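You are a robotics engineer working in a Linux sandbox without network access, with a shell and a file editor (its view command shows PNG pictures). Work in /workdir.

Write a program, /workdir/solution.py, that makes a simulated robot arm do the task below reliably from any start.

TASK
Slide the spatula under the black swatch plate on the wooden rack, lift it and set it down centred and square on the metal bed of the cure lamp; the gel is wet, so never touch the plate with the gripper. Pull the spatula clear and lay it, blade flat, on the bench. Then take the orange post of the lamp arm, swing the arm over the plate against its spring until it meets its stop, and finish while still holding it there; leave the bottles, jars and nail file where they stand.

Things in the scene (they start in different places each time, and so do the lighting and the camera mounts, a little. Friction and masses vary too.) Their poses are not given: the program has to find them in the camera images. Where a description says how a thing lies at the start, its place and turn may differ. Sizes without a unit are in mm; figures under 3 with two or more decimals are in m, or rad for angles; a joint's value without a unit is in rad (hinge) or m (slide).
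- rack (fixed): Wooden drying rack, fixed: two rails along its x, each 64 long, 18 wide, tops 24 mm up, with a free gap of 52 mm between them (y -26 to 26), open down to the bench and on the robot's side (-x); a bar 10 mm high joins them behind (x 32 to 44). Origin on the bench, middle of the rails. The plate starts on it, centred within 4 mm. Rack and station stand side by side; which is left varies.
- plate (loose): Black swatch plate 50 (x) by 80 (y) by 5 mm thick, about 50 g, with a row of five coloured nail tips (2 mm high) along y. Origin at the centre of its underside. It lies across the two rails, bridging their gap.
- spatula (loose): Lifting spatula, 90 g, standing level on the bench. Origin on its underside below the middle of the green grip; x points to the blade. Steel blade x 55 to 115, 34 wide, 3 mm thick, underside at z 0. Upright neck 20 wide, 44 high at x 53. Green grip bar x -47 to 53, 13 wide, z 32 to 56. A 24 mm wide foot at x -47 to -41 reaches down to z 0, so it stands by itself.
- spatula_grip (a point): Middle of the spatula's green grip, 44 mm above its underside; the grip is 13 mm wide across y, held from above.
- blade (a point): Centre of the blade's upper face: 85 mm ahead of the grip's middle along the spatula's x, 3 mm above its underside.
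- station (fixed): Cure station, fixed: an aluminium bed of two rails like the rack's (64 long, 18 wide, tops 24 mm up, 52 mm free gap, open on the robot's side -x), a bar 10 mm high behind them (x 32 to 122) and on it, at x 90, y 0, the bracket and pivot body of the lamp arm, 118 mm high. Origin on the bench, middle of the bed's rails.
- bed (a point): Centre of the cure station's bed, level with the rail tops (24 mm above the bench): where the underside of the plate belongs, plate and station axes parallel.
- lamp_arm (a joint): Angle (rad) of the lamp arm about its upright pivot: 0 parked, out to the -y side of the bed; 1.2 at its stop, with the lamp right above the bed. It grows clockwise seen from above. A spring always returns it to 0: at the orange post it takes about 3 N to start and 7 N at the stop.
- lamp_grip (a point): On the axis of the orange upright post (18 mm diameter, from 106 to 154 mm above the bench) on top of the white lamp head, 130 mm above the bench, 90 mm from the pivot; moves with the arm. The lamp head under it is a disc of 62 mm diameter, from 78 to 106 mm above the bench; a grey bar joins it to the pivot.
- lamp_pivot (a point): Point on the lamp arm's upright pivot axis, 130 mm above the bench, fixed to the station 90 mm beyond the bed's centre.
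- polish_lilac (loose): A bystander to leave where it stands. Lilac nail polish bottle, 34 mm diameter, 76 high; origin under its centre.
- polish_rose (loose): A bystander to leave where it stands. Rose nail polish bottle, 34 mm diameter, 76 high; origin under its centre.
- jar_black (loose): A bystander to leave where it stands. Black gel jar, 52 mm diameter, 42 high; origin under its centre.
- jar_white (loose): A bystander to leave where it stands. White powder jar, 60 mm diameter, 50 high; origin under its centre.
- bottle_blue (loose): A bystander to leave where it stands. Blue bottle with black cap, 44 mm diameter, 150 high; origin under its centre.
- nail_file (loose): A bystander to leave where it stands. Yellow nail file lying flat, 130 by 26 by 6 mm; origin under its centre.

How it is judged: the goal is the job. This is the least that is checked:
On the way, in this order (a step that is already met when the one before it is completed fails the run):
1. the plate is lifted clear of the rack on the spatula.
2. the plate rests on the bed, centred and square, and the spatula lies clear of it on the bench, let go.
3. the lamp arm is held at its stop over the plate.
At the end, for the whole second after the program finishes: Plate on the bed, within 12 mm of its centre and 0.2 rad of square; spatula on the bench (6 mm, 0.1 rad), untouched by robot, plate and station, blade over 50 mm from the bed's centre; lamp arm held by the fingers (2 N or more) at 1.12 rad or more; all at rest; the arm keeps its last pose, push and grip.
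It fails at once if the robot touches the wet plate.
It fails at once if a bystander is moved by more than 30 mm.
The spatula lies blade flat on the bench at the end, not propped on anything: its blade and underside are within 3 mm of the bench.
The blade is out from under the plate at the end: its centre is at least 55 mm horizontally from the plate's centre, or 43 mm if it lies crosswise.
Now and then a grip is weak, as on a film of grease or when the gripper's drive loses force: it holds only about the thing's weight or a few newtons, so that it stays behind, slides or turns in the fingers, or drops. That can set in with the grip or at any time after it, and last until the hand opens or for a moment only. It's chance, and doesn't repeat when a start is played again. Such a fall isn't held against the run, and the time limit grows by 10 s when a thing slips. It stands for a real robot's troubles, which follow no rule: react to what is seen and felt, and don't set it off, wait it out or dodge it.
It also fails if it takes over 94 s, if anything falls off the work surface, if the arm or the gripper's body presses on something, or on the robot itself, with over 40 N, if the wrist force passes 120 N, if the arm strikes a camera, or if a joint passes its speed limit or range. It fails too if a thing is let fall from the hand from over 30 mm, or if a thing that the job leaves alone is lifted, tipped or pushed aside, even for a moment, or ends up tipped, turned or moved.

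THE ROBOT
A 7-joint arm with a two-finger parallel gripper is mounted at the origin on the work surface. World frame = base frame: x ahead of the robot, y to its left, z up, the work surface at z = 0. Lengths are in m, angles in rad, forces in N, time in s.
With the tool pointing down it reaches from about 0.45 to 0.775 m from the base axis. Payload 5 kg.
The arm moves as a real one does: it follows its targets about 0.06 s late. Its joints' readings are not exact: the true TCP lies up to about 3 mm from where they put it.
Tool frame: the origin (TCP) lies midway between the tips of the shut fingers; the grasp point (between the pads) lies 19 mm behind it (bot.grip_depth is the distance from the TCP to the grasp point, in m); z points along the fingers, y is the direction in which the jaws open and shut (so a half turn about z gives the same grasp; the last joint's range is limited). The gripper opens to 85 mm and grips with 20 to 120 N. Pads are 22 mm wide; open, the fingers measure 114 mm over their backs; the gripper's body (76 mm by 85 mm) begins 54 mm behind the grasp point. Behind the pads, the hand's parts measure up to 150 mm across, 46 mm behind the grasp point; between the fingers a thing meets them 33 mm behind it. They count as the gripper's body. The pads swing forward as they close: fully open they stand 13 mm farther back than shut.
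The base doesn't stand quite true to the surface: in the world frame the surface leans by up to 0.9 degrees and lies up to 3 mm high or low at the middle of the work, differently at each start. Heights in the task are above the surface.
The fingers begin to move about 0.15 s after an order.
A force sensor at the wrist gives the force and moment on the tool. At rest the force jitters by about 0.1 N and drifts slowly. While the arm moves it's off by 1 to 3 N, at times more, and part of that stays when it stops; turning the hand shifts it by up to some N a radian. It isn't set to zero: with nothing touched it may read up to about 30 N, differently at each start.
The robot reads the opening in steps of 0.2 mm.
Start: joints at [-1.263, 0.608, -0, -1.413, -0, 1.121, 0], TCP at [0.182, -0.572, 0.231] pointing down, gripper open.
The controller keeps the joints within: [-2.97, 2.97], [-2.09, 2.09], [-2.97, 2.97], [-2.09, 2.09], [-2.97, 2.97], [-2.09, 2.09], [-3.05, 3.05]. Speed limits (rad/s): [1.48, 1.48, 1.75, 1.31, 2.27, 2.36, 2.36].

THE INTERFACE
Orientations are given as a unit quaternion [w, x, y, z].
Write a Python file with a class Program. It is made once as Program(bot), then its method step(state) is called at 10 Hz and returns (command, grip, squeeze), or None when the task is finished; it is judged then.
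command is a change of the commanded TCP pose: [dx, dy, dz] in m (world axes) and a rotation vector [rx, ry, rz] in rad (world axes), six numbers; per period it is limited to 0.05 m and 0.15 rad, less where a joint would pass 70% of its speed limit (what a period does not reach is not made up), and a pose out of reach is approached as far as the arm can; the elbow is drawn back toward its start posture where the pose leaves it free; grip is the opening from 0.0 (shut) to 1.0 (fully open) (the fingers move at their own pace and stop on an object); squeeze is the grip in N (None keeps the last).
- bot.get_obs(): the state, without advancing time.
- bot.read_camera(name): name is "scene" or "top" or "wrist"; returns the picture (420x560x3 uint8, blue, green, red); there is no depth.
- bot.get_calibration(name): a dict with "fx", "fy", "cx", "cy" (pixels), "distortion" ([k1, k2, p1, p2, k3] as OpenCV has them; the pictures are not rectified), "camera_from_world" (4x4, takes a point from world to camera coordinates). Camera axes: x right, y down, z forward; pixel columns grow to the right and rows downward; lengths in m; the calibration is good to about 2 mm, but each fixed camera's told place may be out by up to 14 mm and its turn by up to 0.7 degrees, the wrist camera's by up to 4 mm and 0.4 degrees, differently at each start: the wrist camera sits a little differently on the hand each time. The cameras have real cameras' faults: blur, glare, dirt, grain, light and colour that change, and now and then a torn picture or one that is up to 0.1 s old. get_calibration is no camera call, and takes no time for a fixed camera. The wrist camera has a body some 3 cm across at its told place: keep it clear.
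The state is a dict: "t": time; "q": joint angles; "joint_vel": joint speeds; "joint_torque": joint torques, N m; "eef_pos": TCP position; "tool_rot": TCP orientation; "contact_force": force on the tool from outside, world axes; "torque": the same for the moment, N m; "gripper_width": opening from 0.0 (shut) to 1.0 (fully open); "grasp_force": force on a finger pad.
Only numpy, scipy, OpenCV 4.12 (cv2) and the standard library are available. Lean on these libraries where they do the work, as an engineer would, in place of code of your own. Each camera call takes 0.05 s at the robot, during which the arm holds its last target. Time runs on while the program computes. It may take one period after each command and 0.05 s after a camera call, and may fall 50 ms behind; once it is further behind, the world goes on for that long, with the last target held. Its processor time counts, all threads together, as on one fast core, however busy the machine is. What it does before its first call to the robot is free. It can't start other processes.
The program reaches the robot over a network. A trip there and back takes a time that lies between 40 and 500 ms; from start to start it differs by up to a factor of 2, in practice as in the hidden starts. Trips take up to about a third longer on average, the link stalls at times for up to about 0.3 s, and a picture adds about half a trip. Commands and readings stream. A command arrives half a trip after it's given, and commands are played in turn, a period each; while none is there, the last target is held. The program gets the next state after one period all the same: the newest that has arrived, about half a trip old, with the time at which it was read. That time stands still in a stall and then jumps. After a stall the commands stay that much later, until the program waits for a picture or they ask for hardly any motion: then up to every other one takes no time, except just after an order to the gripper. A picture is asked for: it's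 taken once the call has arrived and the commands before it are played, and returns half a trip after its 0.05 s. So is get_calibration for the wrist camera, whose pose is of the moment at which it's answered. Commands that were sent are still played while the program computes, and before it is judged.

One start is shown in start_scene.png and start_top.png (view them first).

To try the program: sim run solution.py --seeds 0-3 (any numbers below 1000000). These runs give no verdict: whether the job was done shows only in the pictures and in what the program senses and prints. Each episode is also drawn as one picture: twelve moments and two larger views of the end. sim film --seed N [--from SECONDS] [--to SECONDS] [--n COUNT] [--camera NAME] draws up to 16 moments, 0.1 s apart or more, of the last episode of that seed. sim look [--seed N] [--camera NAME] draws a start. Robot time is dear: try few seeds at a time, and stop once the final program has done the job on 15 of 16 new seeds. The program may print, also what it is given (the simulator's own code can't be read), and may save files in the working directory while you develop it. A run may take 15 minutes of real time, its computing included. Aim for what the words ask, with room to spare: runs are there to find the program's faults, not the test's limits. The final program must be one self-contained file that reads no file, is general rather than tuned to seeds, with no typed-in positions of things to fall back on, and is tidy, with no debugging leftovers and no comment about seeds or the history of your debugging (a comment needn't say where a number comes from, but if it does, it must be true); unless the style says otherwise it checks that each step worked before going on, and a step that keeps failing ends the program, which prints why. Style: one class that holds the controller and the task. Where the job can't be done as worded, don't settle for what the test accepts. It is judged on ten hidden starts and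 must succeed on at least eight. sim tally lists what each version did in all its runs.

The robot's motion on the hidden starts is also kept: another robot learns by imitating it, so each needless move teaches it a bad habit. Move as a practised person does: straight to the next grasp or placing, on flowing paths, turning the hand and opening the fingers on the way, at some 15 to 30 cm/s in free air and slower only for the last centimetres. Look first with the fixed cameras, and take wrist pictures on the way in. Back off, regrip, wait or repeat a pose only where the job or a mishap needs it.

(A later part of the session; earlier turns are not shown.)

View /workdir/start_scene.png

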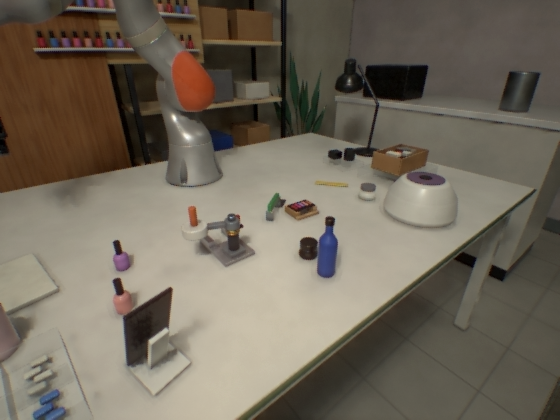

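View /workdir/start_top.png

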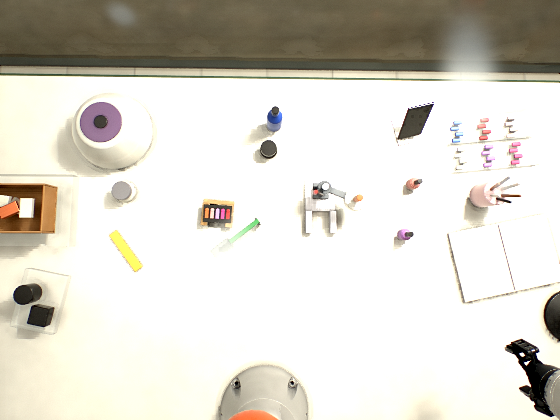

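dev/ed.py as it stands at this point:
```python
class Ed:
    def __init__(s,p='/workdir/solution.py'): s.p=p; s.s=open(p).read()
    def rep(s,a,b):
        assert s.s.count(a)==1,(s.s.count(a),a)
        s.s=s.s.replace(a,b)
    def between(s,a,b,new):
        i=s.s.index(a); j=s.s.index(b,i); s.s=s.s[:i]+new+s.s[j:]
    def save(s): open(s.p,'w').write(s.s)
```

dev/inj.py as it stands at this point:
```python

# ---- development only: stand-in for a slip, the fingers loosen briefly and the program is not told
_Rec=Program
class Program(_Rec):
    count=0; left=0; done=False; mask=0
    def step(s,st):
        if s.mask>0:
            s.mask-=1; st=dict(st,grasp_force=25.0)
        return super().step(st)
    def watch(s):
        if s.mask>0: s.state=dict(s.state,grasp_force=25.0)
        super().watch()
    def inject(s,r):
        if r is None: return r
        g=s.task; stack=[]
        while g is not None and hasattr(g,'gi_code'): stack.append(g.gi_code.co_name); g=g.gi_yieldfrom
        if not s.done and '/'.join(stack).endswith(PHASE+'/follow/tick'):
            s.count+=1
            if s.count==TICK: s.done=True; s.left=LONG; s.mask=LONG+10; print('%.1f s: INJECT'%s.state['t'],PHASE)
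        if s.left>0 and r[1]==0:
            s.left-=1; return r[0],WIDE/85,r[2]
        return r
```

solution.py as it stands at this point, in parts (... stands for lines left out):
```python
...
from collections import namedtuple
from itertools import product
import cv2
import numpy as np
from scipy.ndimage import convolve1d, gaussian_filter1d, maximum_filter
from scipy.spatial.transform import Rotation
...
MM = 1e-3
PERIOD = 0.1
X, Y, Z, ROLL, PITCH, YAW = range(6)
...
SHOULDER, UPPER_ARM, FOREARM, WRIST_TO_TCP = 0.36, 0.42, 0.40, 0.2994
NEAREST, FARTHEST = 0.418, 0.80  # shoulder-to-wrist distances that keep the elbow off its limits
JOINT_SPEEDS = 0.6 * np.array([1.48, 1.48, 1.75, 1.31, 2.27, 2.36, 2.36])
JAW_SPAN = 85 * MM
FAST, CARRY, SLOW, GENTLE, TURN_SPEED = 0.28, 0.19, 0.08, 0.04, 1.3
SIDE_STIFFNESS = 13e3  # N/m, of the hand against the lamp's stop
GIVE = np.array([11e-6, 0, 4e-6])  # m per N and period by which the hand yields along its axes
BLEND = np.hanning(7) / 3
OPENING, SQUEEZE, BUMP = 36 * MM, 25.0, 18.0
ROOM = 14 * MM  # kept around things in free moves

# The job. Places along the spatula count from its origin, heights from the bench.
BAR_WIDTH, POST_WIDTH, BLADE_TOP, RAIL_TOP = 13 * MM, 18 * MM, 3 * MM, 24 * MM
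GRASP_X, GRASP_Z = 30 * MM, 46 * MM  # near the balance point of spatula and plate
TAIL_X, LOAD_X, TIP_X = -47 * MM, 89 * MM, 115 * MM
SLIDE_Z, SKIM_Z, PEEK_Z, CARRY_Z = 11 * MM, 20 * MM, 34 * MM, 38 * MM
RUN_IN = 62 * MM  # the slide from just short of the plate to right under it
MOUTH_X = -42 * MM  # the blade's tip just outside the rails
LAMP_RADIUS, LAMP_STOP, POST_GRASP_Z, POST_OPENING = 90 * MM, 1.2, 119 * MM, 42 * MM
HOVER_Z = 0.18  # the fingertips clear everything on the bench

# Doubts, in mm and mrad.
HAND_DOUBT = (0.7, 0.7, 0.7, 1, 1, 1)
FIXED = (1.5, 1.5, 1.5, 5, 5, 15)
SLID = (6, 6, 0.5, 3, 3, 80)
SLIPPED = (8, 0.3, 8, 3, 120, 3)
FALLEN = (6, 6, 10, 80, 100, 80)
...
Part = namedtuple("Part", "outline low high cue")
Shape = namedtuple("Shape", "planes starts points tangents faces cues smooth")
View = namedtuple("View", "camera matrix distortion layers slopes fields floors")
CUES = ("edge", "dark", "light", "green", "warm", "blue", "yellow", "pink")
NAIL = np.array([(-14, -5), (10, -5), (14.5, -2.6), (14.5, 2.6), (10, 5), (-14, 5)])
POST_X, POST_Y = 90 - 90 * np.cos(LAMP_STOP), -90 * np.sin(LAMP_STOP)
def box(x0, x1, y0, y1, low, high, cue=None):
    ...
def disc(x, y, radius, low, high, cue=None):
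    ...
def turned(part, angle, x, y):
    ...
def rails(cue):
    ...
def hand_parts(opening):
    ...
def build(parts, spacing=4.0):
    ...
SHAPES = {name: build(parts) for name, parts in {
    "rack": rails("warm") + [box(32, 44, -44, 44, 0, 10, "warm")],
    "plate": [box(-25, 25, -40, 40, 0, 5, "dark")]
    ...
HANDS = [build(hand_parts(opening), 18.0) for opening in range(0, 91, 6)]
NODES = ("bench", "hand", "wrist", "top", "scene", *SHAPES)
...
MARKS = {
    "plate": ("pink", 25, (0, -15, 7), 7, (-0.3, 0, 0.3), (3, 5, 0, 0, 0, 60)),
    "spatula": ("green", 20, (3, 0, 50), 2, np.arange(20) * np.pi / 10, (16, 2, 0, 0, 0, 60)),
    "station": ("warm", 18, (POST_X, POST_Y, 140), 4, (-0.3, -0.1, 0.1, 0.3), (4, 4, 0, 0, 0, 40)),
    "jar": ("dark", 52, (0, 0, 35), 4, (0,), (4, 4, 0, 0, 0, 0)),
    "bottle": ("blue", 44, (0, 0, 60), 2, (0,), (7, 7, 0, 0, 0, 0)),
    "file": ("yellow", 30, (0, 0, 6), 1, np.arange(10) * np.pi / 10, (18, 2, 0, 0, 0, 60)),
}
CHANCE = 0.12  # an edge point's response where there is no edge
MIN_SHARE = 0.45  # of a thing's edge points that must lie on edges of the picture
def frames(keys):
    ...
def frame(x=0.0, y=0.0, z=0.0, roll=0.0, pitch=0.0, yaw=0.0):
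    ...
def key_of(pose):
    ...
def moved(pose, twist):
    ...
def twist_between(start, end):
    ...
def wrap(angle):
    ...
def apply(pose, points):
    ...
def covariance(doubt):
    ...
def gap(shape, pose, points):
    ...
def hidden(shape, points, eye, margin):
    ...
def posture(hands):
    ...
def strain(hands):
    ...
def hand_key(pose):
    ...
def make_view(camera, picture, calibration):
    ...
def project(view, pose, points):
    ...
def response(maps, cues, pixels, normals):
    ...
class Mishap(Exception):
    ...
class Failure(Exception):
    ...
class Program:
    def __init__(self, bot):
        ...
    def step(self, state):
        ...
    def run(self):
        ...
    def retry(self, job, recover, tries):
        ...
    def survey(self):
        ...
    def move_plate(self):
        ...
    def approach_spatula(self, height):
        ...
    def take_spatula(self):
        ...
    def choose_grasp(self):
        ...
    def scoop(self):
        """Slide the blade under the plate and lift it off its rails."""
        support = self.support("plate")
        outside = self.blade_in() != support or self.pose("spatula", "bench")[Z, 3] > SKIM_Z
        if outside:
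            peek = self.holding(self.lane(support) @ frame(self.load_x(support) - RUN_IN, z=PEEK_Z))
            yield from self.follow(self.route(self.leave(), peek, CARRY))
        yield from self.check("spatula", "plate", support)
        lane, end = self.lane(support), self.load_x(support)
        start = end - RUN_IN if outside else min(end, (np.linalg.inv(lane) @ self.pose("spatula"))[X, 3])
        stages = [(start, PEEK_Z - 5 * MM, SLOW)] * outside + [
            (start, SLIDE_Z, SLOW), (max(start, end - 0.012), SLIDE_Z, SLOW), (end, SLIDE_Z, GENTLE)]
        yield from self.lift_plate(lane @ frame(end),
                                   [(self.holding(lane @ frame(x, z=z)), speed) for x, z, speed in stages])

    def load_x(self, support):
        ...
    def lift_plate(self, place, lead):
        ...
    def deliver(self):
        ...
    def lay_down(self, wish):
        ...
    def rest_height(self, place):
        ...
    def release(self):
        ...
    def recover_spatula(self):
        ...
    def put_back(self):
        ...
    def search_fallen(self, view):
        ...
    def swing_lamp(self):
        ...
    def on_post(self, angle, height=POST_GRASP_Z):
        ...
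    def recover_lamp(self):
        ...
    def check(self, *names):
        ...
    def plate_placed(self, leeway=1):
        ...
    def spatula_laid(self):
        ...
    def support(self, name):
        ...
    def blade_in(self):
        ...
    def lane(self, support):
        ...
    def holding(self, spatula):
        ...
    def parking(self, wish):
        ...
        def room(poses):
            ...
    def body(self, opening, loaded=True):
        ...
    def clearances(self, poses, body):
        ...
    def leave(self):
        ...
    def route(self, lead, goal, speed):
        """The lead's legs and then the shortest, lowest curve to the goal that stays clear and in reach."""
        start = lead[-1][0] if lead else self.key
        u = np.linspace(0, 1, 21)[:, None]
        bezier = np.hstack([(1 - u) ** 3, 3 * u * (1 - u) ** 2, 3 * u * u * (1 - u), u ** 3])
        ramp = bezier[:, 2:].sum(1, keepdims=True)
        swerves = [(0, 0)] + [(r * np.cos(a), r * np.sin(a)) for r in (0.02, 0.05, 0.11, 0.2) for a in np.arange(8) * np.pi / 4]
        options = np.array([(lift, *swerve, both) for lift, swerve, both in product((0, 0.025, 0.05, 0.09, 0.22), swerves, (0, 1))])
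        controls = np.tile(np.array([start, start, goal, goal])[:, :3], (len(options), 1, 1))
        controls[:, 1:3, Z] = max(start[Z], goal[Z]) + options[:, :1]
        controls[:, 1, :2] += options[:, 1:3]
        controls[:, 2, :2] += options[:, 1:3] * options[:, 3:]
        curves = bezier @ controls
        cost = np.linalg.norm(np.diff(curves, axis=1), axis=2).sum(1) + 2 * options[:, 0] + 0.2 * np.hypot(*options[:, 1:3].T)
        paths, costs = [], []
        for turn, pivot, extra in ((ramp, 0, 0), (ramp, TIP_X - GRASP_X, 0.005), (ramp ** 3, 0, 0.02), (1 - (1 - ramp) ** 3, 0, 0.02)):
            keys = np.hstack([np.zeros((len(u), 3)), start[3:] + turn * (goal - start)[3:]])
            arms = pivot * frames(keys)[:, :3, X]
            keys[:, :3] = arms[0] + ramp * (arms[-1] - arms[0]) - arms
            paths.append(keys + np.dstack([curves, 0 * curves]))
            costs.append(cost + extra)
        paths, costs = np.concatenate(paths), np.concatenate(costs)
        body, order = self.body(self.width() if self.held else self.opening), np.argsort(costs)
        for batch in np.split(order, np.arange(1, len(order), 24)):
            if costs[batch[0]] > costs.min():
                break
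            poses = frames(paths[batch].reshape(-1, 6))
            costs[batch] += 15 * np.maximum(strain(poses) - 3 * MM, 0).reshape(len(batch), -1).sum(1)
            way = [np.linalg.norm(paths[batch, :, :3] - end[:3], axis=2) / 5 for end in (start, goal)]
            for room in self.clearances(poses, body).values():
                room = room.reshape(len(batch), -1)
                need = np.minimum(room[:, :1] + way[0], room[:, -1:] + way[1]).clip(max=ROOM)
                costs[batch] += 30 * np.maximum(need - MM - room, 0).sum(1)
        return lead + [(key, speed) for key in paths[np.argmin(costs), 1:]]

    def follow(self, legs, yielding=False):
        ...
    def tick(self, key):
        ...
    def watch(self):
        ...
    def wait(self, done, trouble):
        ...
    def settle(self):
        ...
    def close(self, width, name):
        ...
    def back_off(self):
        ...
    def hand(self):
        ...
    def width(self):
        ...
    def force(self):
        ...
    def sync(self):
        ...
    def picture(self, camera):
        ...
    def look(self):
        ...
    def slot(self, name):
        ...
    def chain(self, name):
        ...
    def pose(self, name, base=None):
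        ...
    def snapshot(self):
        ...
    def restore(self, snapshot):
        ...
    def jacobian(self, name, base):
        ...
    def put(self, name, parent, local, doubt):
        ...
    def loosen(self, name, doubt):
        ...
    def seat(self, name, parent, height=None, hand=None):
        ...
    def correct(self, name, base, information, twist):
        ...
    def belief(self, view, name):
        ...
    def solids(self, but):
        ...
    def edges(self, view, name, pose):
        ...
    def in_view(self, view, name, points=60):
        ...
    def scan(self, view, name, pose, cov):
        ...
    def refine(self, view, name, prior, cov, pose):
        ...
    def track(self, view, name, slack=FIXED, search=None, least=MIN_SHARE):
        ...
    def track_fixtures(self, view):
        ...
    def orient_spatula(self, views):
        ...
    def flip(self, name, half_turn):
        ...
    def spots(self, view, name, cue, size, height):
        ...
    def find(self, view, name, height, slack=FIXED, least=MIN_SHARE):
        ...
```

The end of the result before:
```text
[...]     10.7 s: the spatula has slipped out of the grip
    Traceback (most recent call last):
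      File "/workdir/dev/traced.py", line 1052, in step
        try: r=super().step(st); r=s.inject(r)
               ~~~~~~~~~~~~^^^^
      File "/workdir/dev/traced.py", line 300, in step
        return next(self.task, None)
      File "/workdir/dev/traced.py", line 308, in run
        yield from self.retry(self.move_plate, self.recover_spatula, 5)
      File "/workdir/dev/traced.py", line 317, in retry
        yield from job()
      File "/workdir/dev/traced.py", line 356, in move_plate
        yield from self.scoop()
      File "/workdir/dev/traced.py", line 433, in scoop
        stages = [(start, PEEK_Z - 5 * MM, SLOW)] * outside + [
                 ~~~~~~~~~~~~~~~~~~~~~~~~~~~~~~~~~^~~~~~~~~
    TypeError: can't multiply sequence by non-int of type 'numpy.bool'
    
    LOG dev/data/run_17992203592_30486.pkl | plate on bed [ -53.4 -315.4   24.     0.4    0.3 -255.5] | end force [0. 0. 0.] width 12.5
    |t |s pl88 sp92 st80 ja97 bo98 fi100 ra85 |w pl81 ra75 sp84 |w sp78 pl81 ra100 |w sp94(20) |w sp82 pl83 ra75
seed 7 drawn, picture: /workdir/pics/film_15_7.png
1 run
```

```bash
cd /workdir; python3 dev/show.py 28520 trace 12.2 16.5 | cut -c1-170; python3 dev/show.py 29578 trace 6 8.5 | cut -c1-170;python3 dev/show.py 29578 trace 12.8 14.4 | cut -c1-170; python3 dev/show.py 28520 pics 4 8 10 8 8 ; cp dev/m.png dev/a.png; python3 dev/show.py 29578 pics 3 5 6 5 5; python3 -c "
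import cv2,numpy as np
cv2.imwrite('dev/m0.png',np.vstack([cv2.imread('dev/%s.png'%n)[:462] for n in 'am']))"
```

View /workdir/dev/m0.png

```text
12.22 [ 364.6 -238.1   23.6] cmd-meas [ 0.1 -0.1 -2. ] F [0.4 0.2 0.6] M [-70.5 -19.9  33.9] w 35.9 g 0 cpu 0.00 take_s/close/wait
12.32 [ 364.6 -238.1   21.9] cmd-meas [ 0.1 -0.1 -0.3] F [-0.7 -0.   0.3] M [-74.9 -16.5  36.4] w 35.9 g 0 cpu 0.00 take_s/close/wait
12.42 [ 364.7 -238.1   21.6] cmd-meas [ 0. -0.  0.] F [-0.3 -0.2  0.3] M [-73.3 -17.7  36.5] w 35.9 g 0 cpu 0.00 take_s/close/wait
12.52 [ 364.7 -238.1   21.6] cmd-meas [-0. -0.  0.] F [-0.5 -0.2  0. ] M [-73.3 -18.   37. ] w 31.3 g 0 cpu 0.00 take_s/close/wait
12.62 [ 364.7 -238.1   21.6] cmd-meas [-0. -0. -0.] F [-0.3 -0.2  0.2] M [-74.2 -16.7  36.4] w 16.5 g 0 cpu 0.00 take_s/close/wait
12.72 [ 364.7 -238.1   21.7] cmd-meas [-0.  -0.   0.5] F [-1.2  0.4  6.9] M [-50.7   3.7  34.4] w 12.5 g 29 cpu 0.01 scoop/follow
12.81 [ 364.7 -238.2   21.7] cmd-meas [-0.   0.1  3. ] F [-1.8 -0.5  7.3] M [-67.4  13.8  35.7] w 12.5 g 29 cpu 0.00 scoop/follow
12.92 [ 364.7 -238.1   21.9] cmd-meas [-0.2  0.2  7.8] F [-0.5 -0.3 -0.4] M [-73.  -17.   36.9] w 12.8 g 11 cpu 0.00 scoop/follow
13.02 [ 364.7 -238.1   23.3] cmd-meas [-0.2  0.2  6.4] F [-0.6 -0.4 -0.3] M [-72.1 -15.8  35.5] w 13.0 g 3 cpu 0.00 back_o/settle
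13.12 [ 364.6 -238.    26.9] cmd-meas [-0.1  0.1  2.8] F [-0.3 -0.1 -1.2] M [-78.7 -19.5  37.3] w 13.0 g 3 cpu 0.00 back_o/settle
13.21 [ 364.6 -237.9   29.7] cmd-meas [-0.1  0.  -0. ] F [-0.1 -0.1  0.1] M [-71.4 -20.3  35.2] w 13.0 g 2 cpu 0.00 put_ba/look
13.43 [ 364.5 -237.9   29.7] cmd-meas [-0.  0. -0.] F [ 0.1 -0.4  0.2] M [-77.  -23.   35.2] w 13.0 g 3 cpu 0.00 put_ba/look
13.52 [ 364.5 -237.9   29.7] cmd-meas [ 0.   0.  -0.2] F [ 0.1 -0.1  0.2] M [-76.8 -19.2  36. ] w 12.8 g 3 cpu 0.05 put_ba/follow
13.83 [ 364.5 -237.8   29.7] cmd-meas [ 0.  -0.  -0.7] F [ 0.  -0.2  0.1] M [-77.4 -19.4  34.9] w 12.8 g 3 cpu 0.00 put_ba/follow
13.93 [ 364.5 -237.8   29.6] cmd-meas [-0.  -0.  -1.3] F [ 0.4 -0.2  0.2] M [-76.1 -20.5  36.4] w 12.8 g 3 cpu 0.00 put_ba/follow
14.03 [ 364.5 -237.9   29.3] cmd-meas [-0.   0.  -1.4] F [ 0.1 -0.1  0.2] M [-73.6 -19.5  36.6] w 12.8 g 3 cpu 0.00 put_ba/follow
14.12 [ 364.5 -237.8   28.8] cmd-meas [-0.  -0.  -1.1] F [-0.4  0.2  0.4] M [-71.2 -17.   36.2] w 12.8 g 3 cpu 0.00 put_ba/follow
14.23 [ 364.5 -237.9   28.2] cmd-meas [ 0.   0.  -0.4] F [0.2 0.3 0.4] M [-70.  -17.3  34.4] w 12.8 g 3 cpu 0.00 put_ba/releas/wait
14.33 [ 364.5 -237.9   27.8] cmd-meas [ 0.   0.  -0.1] F [0.2 0.1 0.3] M [-74.9 -18.8  36.2] w 12.8 g 3 cpu 0.00 put_ba/releas/wait
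14.43 [ 364.5 -237.8   27.7] cmd-meas [-0. -0.  0.] F [0.2 0.3 0.2] M [-69.  -21.3  34.3] w 12.8 g 3 cpu 0.00 put_ba/releas/wait
14.53 [ 364.5 -237.8   27.7] cmd-meas [ 0.  -0.   1.5] F [-0.2  0.1  0.1] M [-73.2 -19.4  35.4] w 17.6 g 0 cpu 0.02 approa/follow
14.63 [ 364.5 -237.8   27.7] cmd-meas [-0.  -0.   7.6] F [ 0.1  0.2 -0. ] M [-72.  -19.3  35.3] w 32.2 g 0 cpu 0.00 approa/follow
14.73 [ 364.5 -237.8   28.4] cmd-meas [-0.1 -0.1 19.7] F [-0.   0.3 -0. ] M [-74.  -17.9  36.6] w 35.9 g 0 cpu 0.00 approa/follow
14.83 [ 364.4 -237.8   32. ] cmd-meas [-0.1 -0.2 35.1] F [-0.2 -0.2  0.4] M [-72.5 -17.7  35.7] w 35.9 g 0 cpu 0.00 approa/follow
14.93 [ 364.3 -237.8   41. ] cmd-meas [-0.1 -0.2 49.2] F [-0.4 -0.2 -0.5] M [-74.3 -15.   36.5] w 35.9 g 0 cpu 0.00 approa/follow
15.03 [ 364.3 -237.8   56.6] cmd-meas [-0.3 -0.3 59.2] F [ 0.2  1.6 -0.4] M [-71.9 -19.1  35.1] w 35.9 g 0 cpu 0.00 approa/follow
15.13 [ 364.3 -238.    77.6] cmd-meas [-0.6 -0.3 62.8] F [0.  0.6 0.1] M [-74.  -18.7  35.8] w 35.9 g 0 cpu 0.00 approa/follow
15.23 [ 364.2 -238.1  101.9] cmd-meas [-0.8 -0.4 56.4] F [-1.1 -0.3  0. ] M [-72.7 -19.3  35. ] w 35.9 g 0 cpu 0.00 approa/follow
15.26 [ 364.2 -238.1  108.4] cmd-meas [-1.  -0.4 59. ] F [-1.3  0.4 -0.3] M [-72.3 -21.3  33.8] w 35.9 g 0 cpu 0.00 approa/follow
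15.43 [ 364.2 -238.6  140.8] cmd-meas [-1.1  0.  28.8] F [0.3 0.2 2.1] M [-73.5 -19.2  34.7] w 35.9 g 0 cpu 0.00 approa/follow
15.53 [ 363.4 -238.2  149.9] cmd-meas [-0.3 -0.4 19.7] F [-0.7  1.  -1.8] M [-74.4 -19.5  34.8] w 35.9 g 0 cpu 0.00 approa/look
15.63 [ 363.4 -238.6  163.3] cmd-meas [-0.3 -0.   6.3] F [-0.5 -0.6  0. ] M [-74.8 -18.7  36.8] w 35.9 g 0 cpu 0.00 approa/look
15.73 [ 363.3 -238.7  168.8] cmd-meas [-0.2  0.  -1.2] F [ 0.1 -0.2 -0. ] M [-75.1 -15.7  34.9] w 35.9 g 0 cpu 0.30 take_s/follow
16.27 [ 363.1 -238.6  169.6] cmd-meas [  0.   -0.2 -10.4] F [ 0.1 -0.1 -0. ] M [-72.7 -17.4  34. ] w 35.9 g 0 cpu 0.00 take_s/follow
16.38 [ 363.2 -238.6  168.7] cmd-meas [  0.1  -0.5 -26.1] F [ 0.1 -0.  -0. ] M [-73.9 -19.7  34.4] w 35.9 g 0 cpu 0.00 take_s/follow
16.48 [ 363.3 -238.8  163.8] cmd-meas [  0.1  -0.5 -44.1] F [ 1.  -0.4  0.9] M [-74.9 -18.6  35. ] w 35.9 g 0 cpu 0.00 take_s/follow
6.05 [628.7 103.1  31.4] cmd-meas [ 0.1  0.1 -2.4] F [-0.1  0.9 -0.2] M [29.9 11.8 20.8] w 35.9 g 0 cpu 0.00 take_s/close/wait
6.15 [628.7 103.1  29.4] cmd-meas [ 0.1  0.1 -0.4] F [-0.1  1.   0.1] M [30.7 10.7 21.6] w 35.9 g 0 cpu 0.00 take_s/close/wait
6.25 [628.7 103.1  29. ] cmd-meas [0.  0.1 0.1] F [0.2 0.8 0.3] M [29.9  9.6 21.5] w 35.9 g 0 cpu 0.00 take_s/close/wait
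6.35 [628.8 103.1  29. ] cmd-meas [-0.   0.1  0. ] F [0.3 0.9 0.2] M [31.2 10.6 21.9] w 34.6 g 0 cpu 0.00 take_s/close/wait
6.45 [628.8 103.1  29. ] cmd-meas [0.  0.1 0. ] F [0.1 0.8 0.3] M [29.1 11.1 21.3] w 20.2 g 0 cpu 0.00 take_s/close/wait
6.55 [628.9 103.1  29.1] cmd-meas [-0.1  0.1  0.6] F [-0.4  0.5  2.4] M [26.3 19.1 20.4] w 12.5 g 29 cpu 0.09 scoop/follow
6.65 [628.9 103.1  29.1] cmd-meas [-0.1  0.1  3.2] F [-0.1  0.4  2.6] M [23.5 19.5 20.2] w 12.5 g 29 cpu 0.00 scoop/follow
6.75 [628.8 103.1  29.2] cmd-meas [-0.4  0.4  8.6] F [ 0.   1.1 -0.9] M [30.2 12.7 21.4] w 12.7 g 18 cpu 0.00 scoop/follow
6.85 [628.7 103.1  30.2] cmd-meas [-0.3  0.4  7.6] F [ 0.1  1.  -0.6] M [30.7 10.4 22. ] w 12.8 g 4 cpu 0.00 back_o/settle
6.95 [628.6 103.2  33.4] cmd-meas [-0.2  0.4  4.4] F [ 0.2  0.9 -0.4] M [29.5  8.8 20.8] w 12.8 g 3 cpu 0.00 back_o/settle
7.05 [628.5 103.5  37.7] cmd-meas [-0.1  0.1  0.1] F [-0.6  1.1  1.2] M [28.6 16.9 18.7] w 12.8 g 3 cpu 0.00 put_ba/look
7.28 [628.4 103.5  37.8] cmd-meas [-0.   0.1 -0. ] F [-0.1  0.4  0.6] M [27.8  8.2 18. ] w 12.8 g 3 cpu 0.00 put_ba/look
7.38 [628.4 103.4  37.8] cmd-meas [-0.   0.  -0.3] F [0.1 0.2 0.1] M [24.7  9.6 18.9] w 12.8 g 3 cpu 0.12 put_ba/follow
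7.79 [628.4 103.5  37.8] cmd-meas [-0.  -0.  -1.3] F [0.3 0.3 0.2] M [30.1 11.7 19.5] w 12.8 g 3 cpu 0.00 put_ba/follow
7.89 [628.4 103.4  37.7] cmd-meas [-0.   0.  -2.5] F [-0.1  0.5  0.5] M [27.7 13.6 20.3] w 12.8 g 3 cpu 0.00 put_ba/follow
7.99 [628.4 103.4  37.2] cmd-meas [-0.  0. -3.] F [0.  0.5 0.3] M [29.2 14.2 20.5] w 12.8 g 3 cpu 0.00 put_ba/follow
8.08 [628.4 103.4  36.3] cmd-meas [-0.   0.  -2.4] F [0.  0.1 0.2] M [28.6 14.8 18.5] w 12.8 g 4 cpu 0.00 put_ba/follow
8.18 [628.4 103.4  35. ] cmd-meas [-0.   0.  -1.1] F [0.2 0.1 0.3] M [27.2 12.9 18. ] w 12.8 g 4 cpu 0.00 put_ba/releas/wait
8.29 [628.4 103.4  34.1] cmd-meas [ 0.   0.  -0.2] F [ 0.3  0.2 -0.1] M [27.7 11.9 19.9] w 12.8 g 4 cpu 0.00 put_ba/releas/wait
8.39 [628.4 103.4  33.9] cmd-meas [ 0. -0.  0.] F [0.4 0.4 0. ] M [28.2 13.8 20.8] w 12.8 g 4 cpu 0.00 put_ba/releas/wait
8.49 [628.4 103.4  33.9] cmd-meas [-0.  0. -0.] F [ 0.4  0.4 -0.2] M [30.5 12.2 20. ] w 15.3 g 0 cpu 0.00 put_ba/releas/wait
12.88 [594.2 123.2  66.6] cmd-meas [-66.1  35.4  10.2] F [-0.8 -0.6  1. ] M [28.8  9.8 13.2] w 12.5 g 28 cpu 0.00 scoop/follow
12.98 [578.1 132.2  70.5] cmd-meas [-66.3  34.8   7.1] F [-0.2 -0.9 -0.4] M [29.9 14.9  6.9] w 12.5 g 25 cpu 0.00 scoop/follow
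13.08 [561.7 141.   73.3] cmd-meas [-65.8  34.1   4.9] F [ 1.8 -1.  -0.4] M [28.  14.4  1.6] w 12.5 g 25 cpu 0.00 scoop/follow
13.18 [545.2 149.8  75.3] cmd-meas [-64.9  33.3   2.9] F [ 0.2  0.5 -0.4] M [27.6 14.7 -1.8] w 12.5 g 25 cpu 0.00 scoop/follow
13.28 [528.8 158.3  76.7] cmd-meas [-63.9  32.3   1.1] F [ 0.1 -1.6 -0.7] M [26.1 15.2 -8.8] w 12.5 g 25 cpu 0.00 scoop/follow
13.38 [512.6 166.7  77.6] cmd-meas [-62.7  31.3  -0.6] F [-0.5 -1.   0.4] M [ 25.8  17.7 -12.2] w 14.0 g 25 cpu 0.00 scoop/follow
13.47 [498.  174.2  78.1] cmd-meas [-62.7  30.8  -2.5] F [-1.6 -0.   0.4] M [ 29.5  15.9 -17.6] w 14.0 g 25 cpu 0.00 scoop/follow
13.58 [481.  182.8  78.2] cmd-meas [-59.5  28.5  -5.3] F [-0.1  0.7 -0.2] M [ 28.   16.2 -21.9] w 14.0 g 25 cpu 0.00 scoop/follow
13.68 [465.6 190.4  77.8] cmd-meas [-44.1  20.9  -4.9] F [-0.4 -0.5  0.3] M [ 29.4  19.6 -25.3] w 2.0 g 25 cpu 0.00 back_o/settle
13.78 [450.6 197.8  77. ] cmd-meas [-29.1  13.5  -4.1] F [0.1 0.1 1.4] M [ 27.6  19.8 -29.1] w 0.0 g 25 cpu 0.00 back_o/settle
13.88 [435.9 204.8  75.5] cmd-meas [-14.1   6.2  -0.4] F [-0.4 -0.3  1.5] M [ 32.5  21.8 -35.9] w 0.0 g 25 cpu 0.01 approa/follow
14.23 [421.5 211.3  72.9] cmd-meas [ 1.7 -1.7 11. ] F [0.  0.4 0.4] M [ 29.8  19.2 -37.2] w 0.0 g 25 cpu 0.00 approa/follow
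14.34 [421.5 211.2  73.7] cmd-meas [ 4.8 -4.6 27.8] F [0.2 0.8 0.3] M [ 31.5  19.1 -38.2] w 0.0 g 25 cpu 0.00 approa/follow
```

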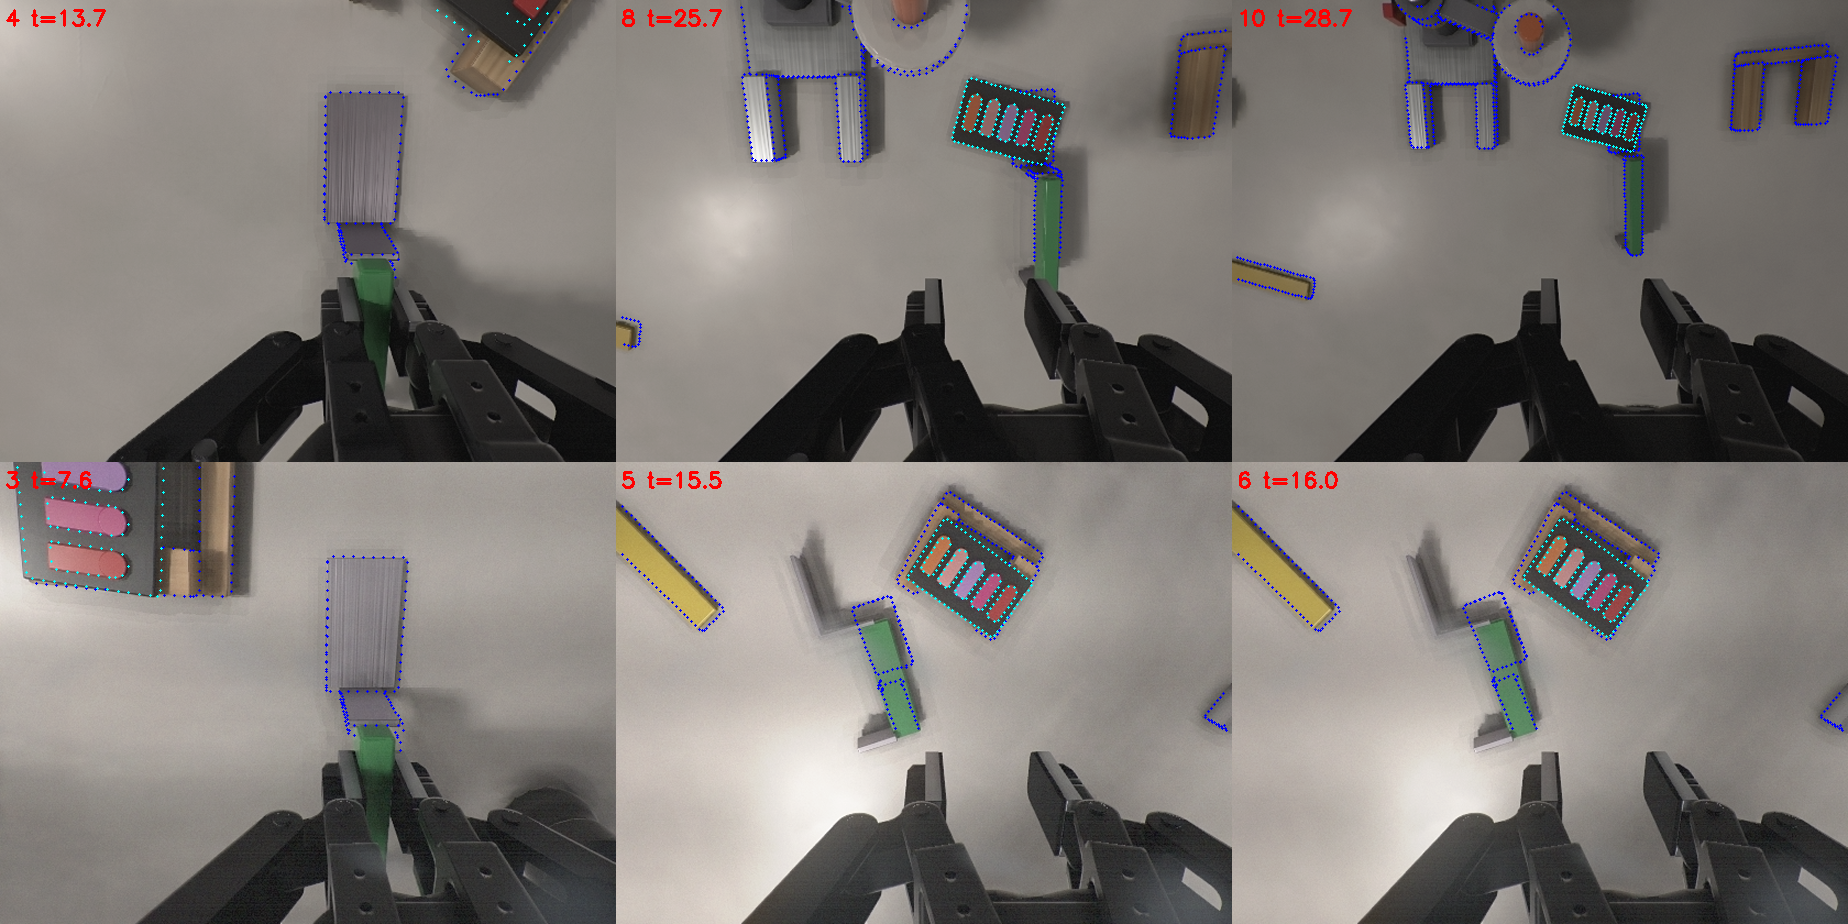

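```bash
cd /workdir; python3 - <<'E'
import sys; sys.path.insert(0,'dev')
from ed import Ed
e=Ed()
e.rep("""        stages = [(start, PEEK_Z - 5 * MM, SLOW)] * outside + [
            (start, SLIDE_Z, SLOW), (max(start, end - 0.012), SLIDE_Z, SLOW), (end, SLIDE_Z, GENTLE)]
""","""        stages = [(start, PEEK_Z - 5 * MM, SLOW)] if outside else []
        stages += [(start, SLIDE_Z, SLOW), (max(start, end - 0.012), SLIDE_Z, SLOW), (end, SLIDE_Z, GENTLE)]
""")
e.rep("= 11 * MM, 20 * MM, 34 * MM, 38 * MM","= 11 * MM, 18 * MM, 34 * MM, 38 * MM")
e.rep("""        controls[:, 1:3, Z] = max(start[Z], goal[Z]) + options[:, :1]
""","""        controls[:, 1:3, Z] = (min if self.parent["spatula"] == "hand" else max)(start[Z], goal[Z]) + options[:, :1]
""")
e.rep("+ 2 * options[:, 0] +","+ 4 * options[:, 0] +")
e.rep("product((0, 0.025, 0.05, 0.09, 0.22), swerves","product((0, 0.015, 0.035, 0.06, 0.1, 0.22), swerves")
e.rep("""            for room in self.clearances(poses, body).values():
""","""            heights = (np.linalg.inv(self.pose("bench")) @ poses)[:, Z] @ np.c_[body, np.ones(len(body))].T
            for room in (heights.min(1), *self.clearances(poses, body).values()):
""")
e.save()
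e=Ed('dev/inj.py')
e.s=e.s.replace("grasp_force=25.0","grasp_force=25.0 if WIDE else 3.0").replace("if s.left>0 and r[1]==0:","if s.left>0 and r[1]==0 and WIDE:")
e.save()
E
OMP_NUM_THREADS=1 python3 dev/dry.py 0 2 3 4 6 8 9 10 11 15 17 19 21 23 24 29
```

View /workdir/dev/m.png

```text
0 t 22.5 looks 6 len 2.21 lift 47 strain 0.0 q7 2.93 cpu 0.33 clear rack 4.8@10.1 [-0.132 -0.071  0.84 ] ok
2 t 20.8 looks 6 len 1.95 lift 48 strain 0.0 q7 2.85 cpu 0.19 clear rack 4.9@9.1 [-0.157  0.     0.   ] ok
3 t 20.8 looks 6 len 1.92 lift 38 strain 0.0 q7 2.14 cpu 0.05 clear station 6.0@13.8 [-0.157  0.     0.   ] ok
4 t 19.7 looks 6 len 1.91 lift 38 strain 0.0 q7 1.51 cpu 0.03 clear rack 5.8@7.8 [-0.157 -0.     0.   ] ok
6 t 21.4 looks 6 len 2.24 lift 38 strain 0.0 q7 1.43 cpu 0.18 clear rack 5.5@9.9 [-0.157  0.    -0.   ] ok
8 t 20.4 looks 6 len 2.04 lift 38 strain 0.0 q7 1.37 cpu 0.06 clear rack 5.8@8.6 [-0.157  0.    -0.   ] ok
9 t 19.8 looks 6 len 1.94 lift 47 strain 0.0 q7 1.15 cpu 0.17 clear station 6.0@12.8 [-0.157 -0.     0.   ] ok
10 t 20.6 looks 6 len 2.09 lift 38 strain 2.3 q7 1.72 cpu 0.15 clear rack 4.8@8.6 [-0.157 -0.     0.   ] ok
11 t 20.4 looks 6 len 2.02 lift 73 strain 1.5 q7 1.62 cpu 0.28 clear rack 5.4@8.4 [-0.139 -0.061  0.56 ] ok
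15 t 22.8 looks 6 len 2.29 lift 38 strain 0.0 q7 2.38 cpu 0.13 clear rack 4.3@10.5 [-0.153 -0.032  0.28 ] ok
17 t 20.6 looks 6 len 2.10 lift 68 strain 3.2 q7 1.74 cpu 0.27 clear station 6.0@13.6 [-0.153 -0.032  0.28 ] ok
19 t 20.3 looks 6 len 2.02 lift 38 strain 0.0 q7 1.01 cpu 0.13 clear rack 4.8@8.4 [-0.157  0.    -0.   ] ok
21 t 21.4 looks 6 len 2.17 lift 38 strain 0.0 q7 2.83 cpu 0.12 clear rack 4.8@9.7 [-0.157  0.    -0.   ] ok
23 t 20.6 looks 6 len 2.10 lift 46 strain 0.0 q7 1.45 cpu 0.18 clear station 6.0@13.7 [-0.156 -0.016  0.14 ] ok
24 t 20.6 looks 6 len 1.89 lift 38 strain 0.0 q7 2.07 cpu 0.06 clear rack 4.8@8.6 [-0.157  0.     0.   ] ok
29 t 21.3 looks 6 len 2.27 lift 71 strain 3.3 q7 1.68 cpu 0.27 clear station 6.0@14.3 [-0.147 -0.047  0.42 ] ok
```

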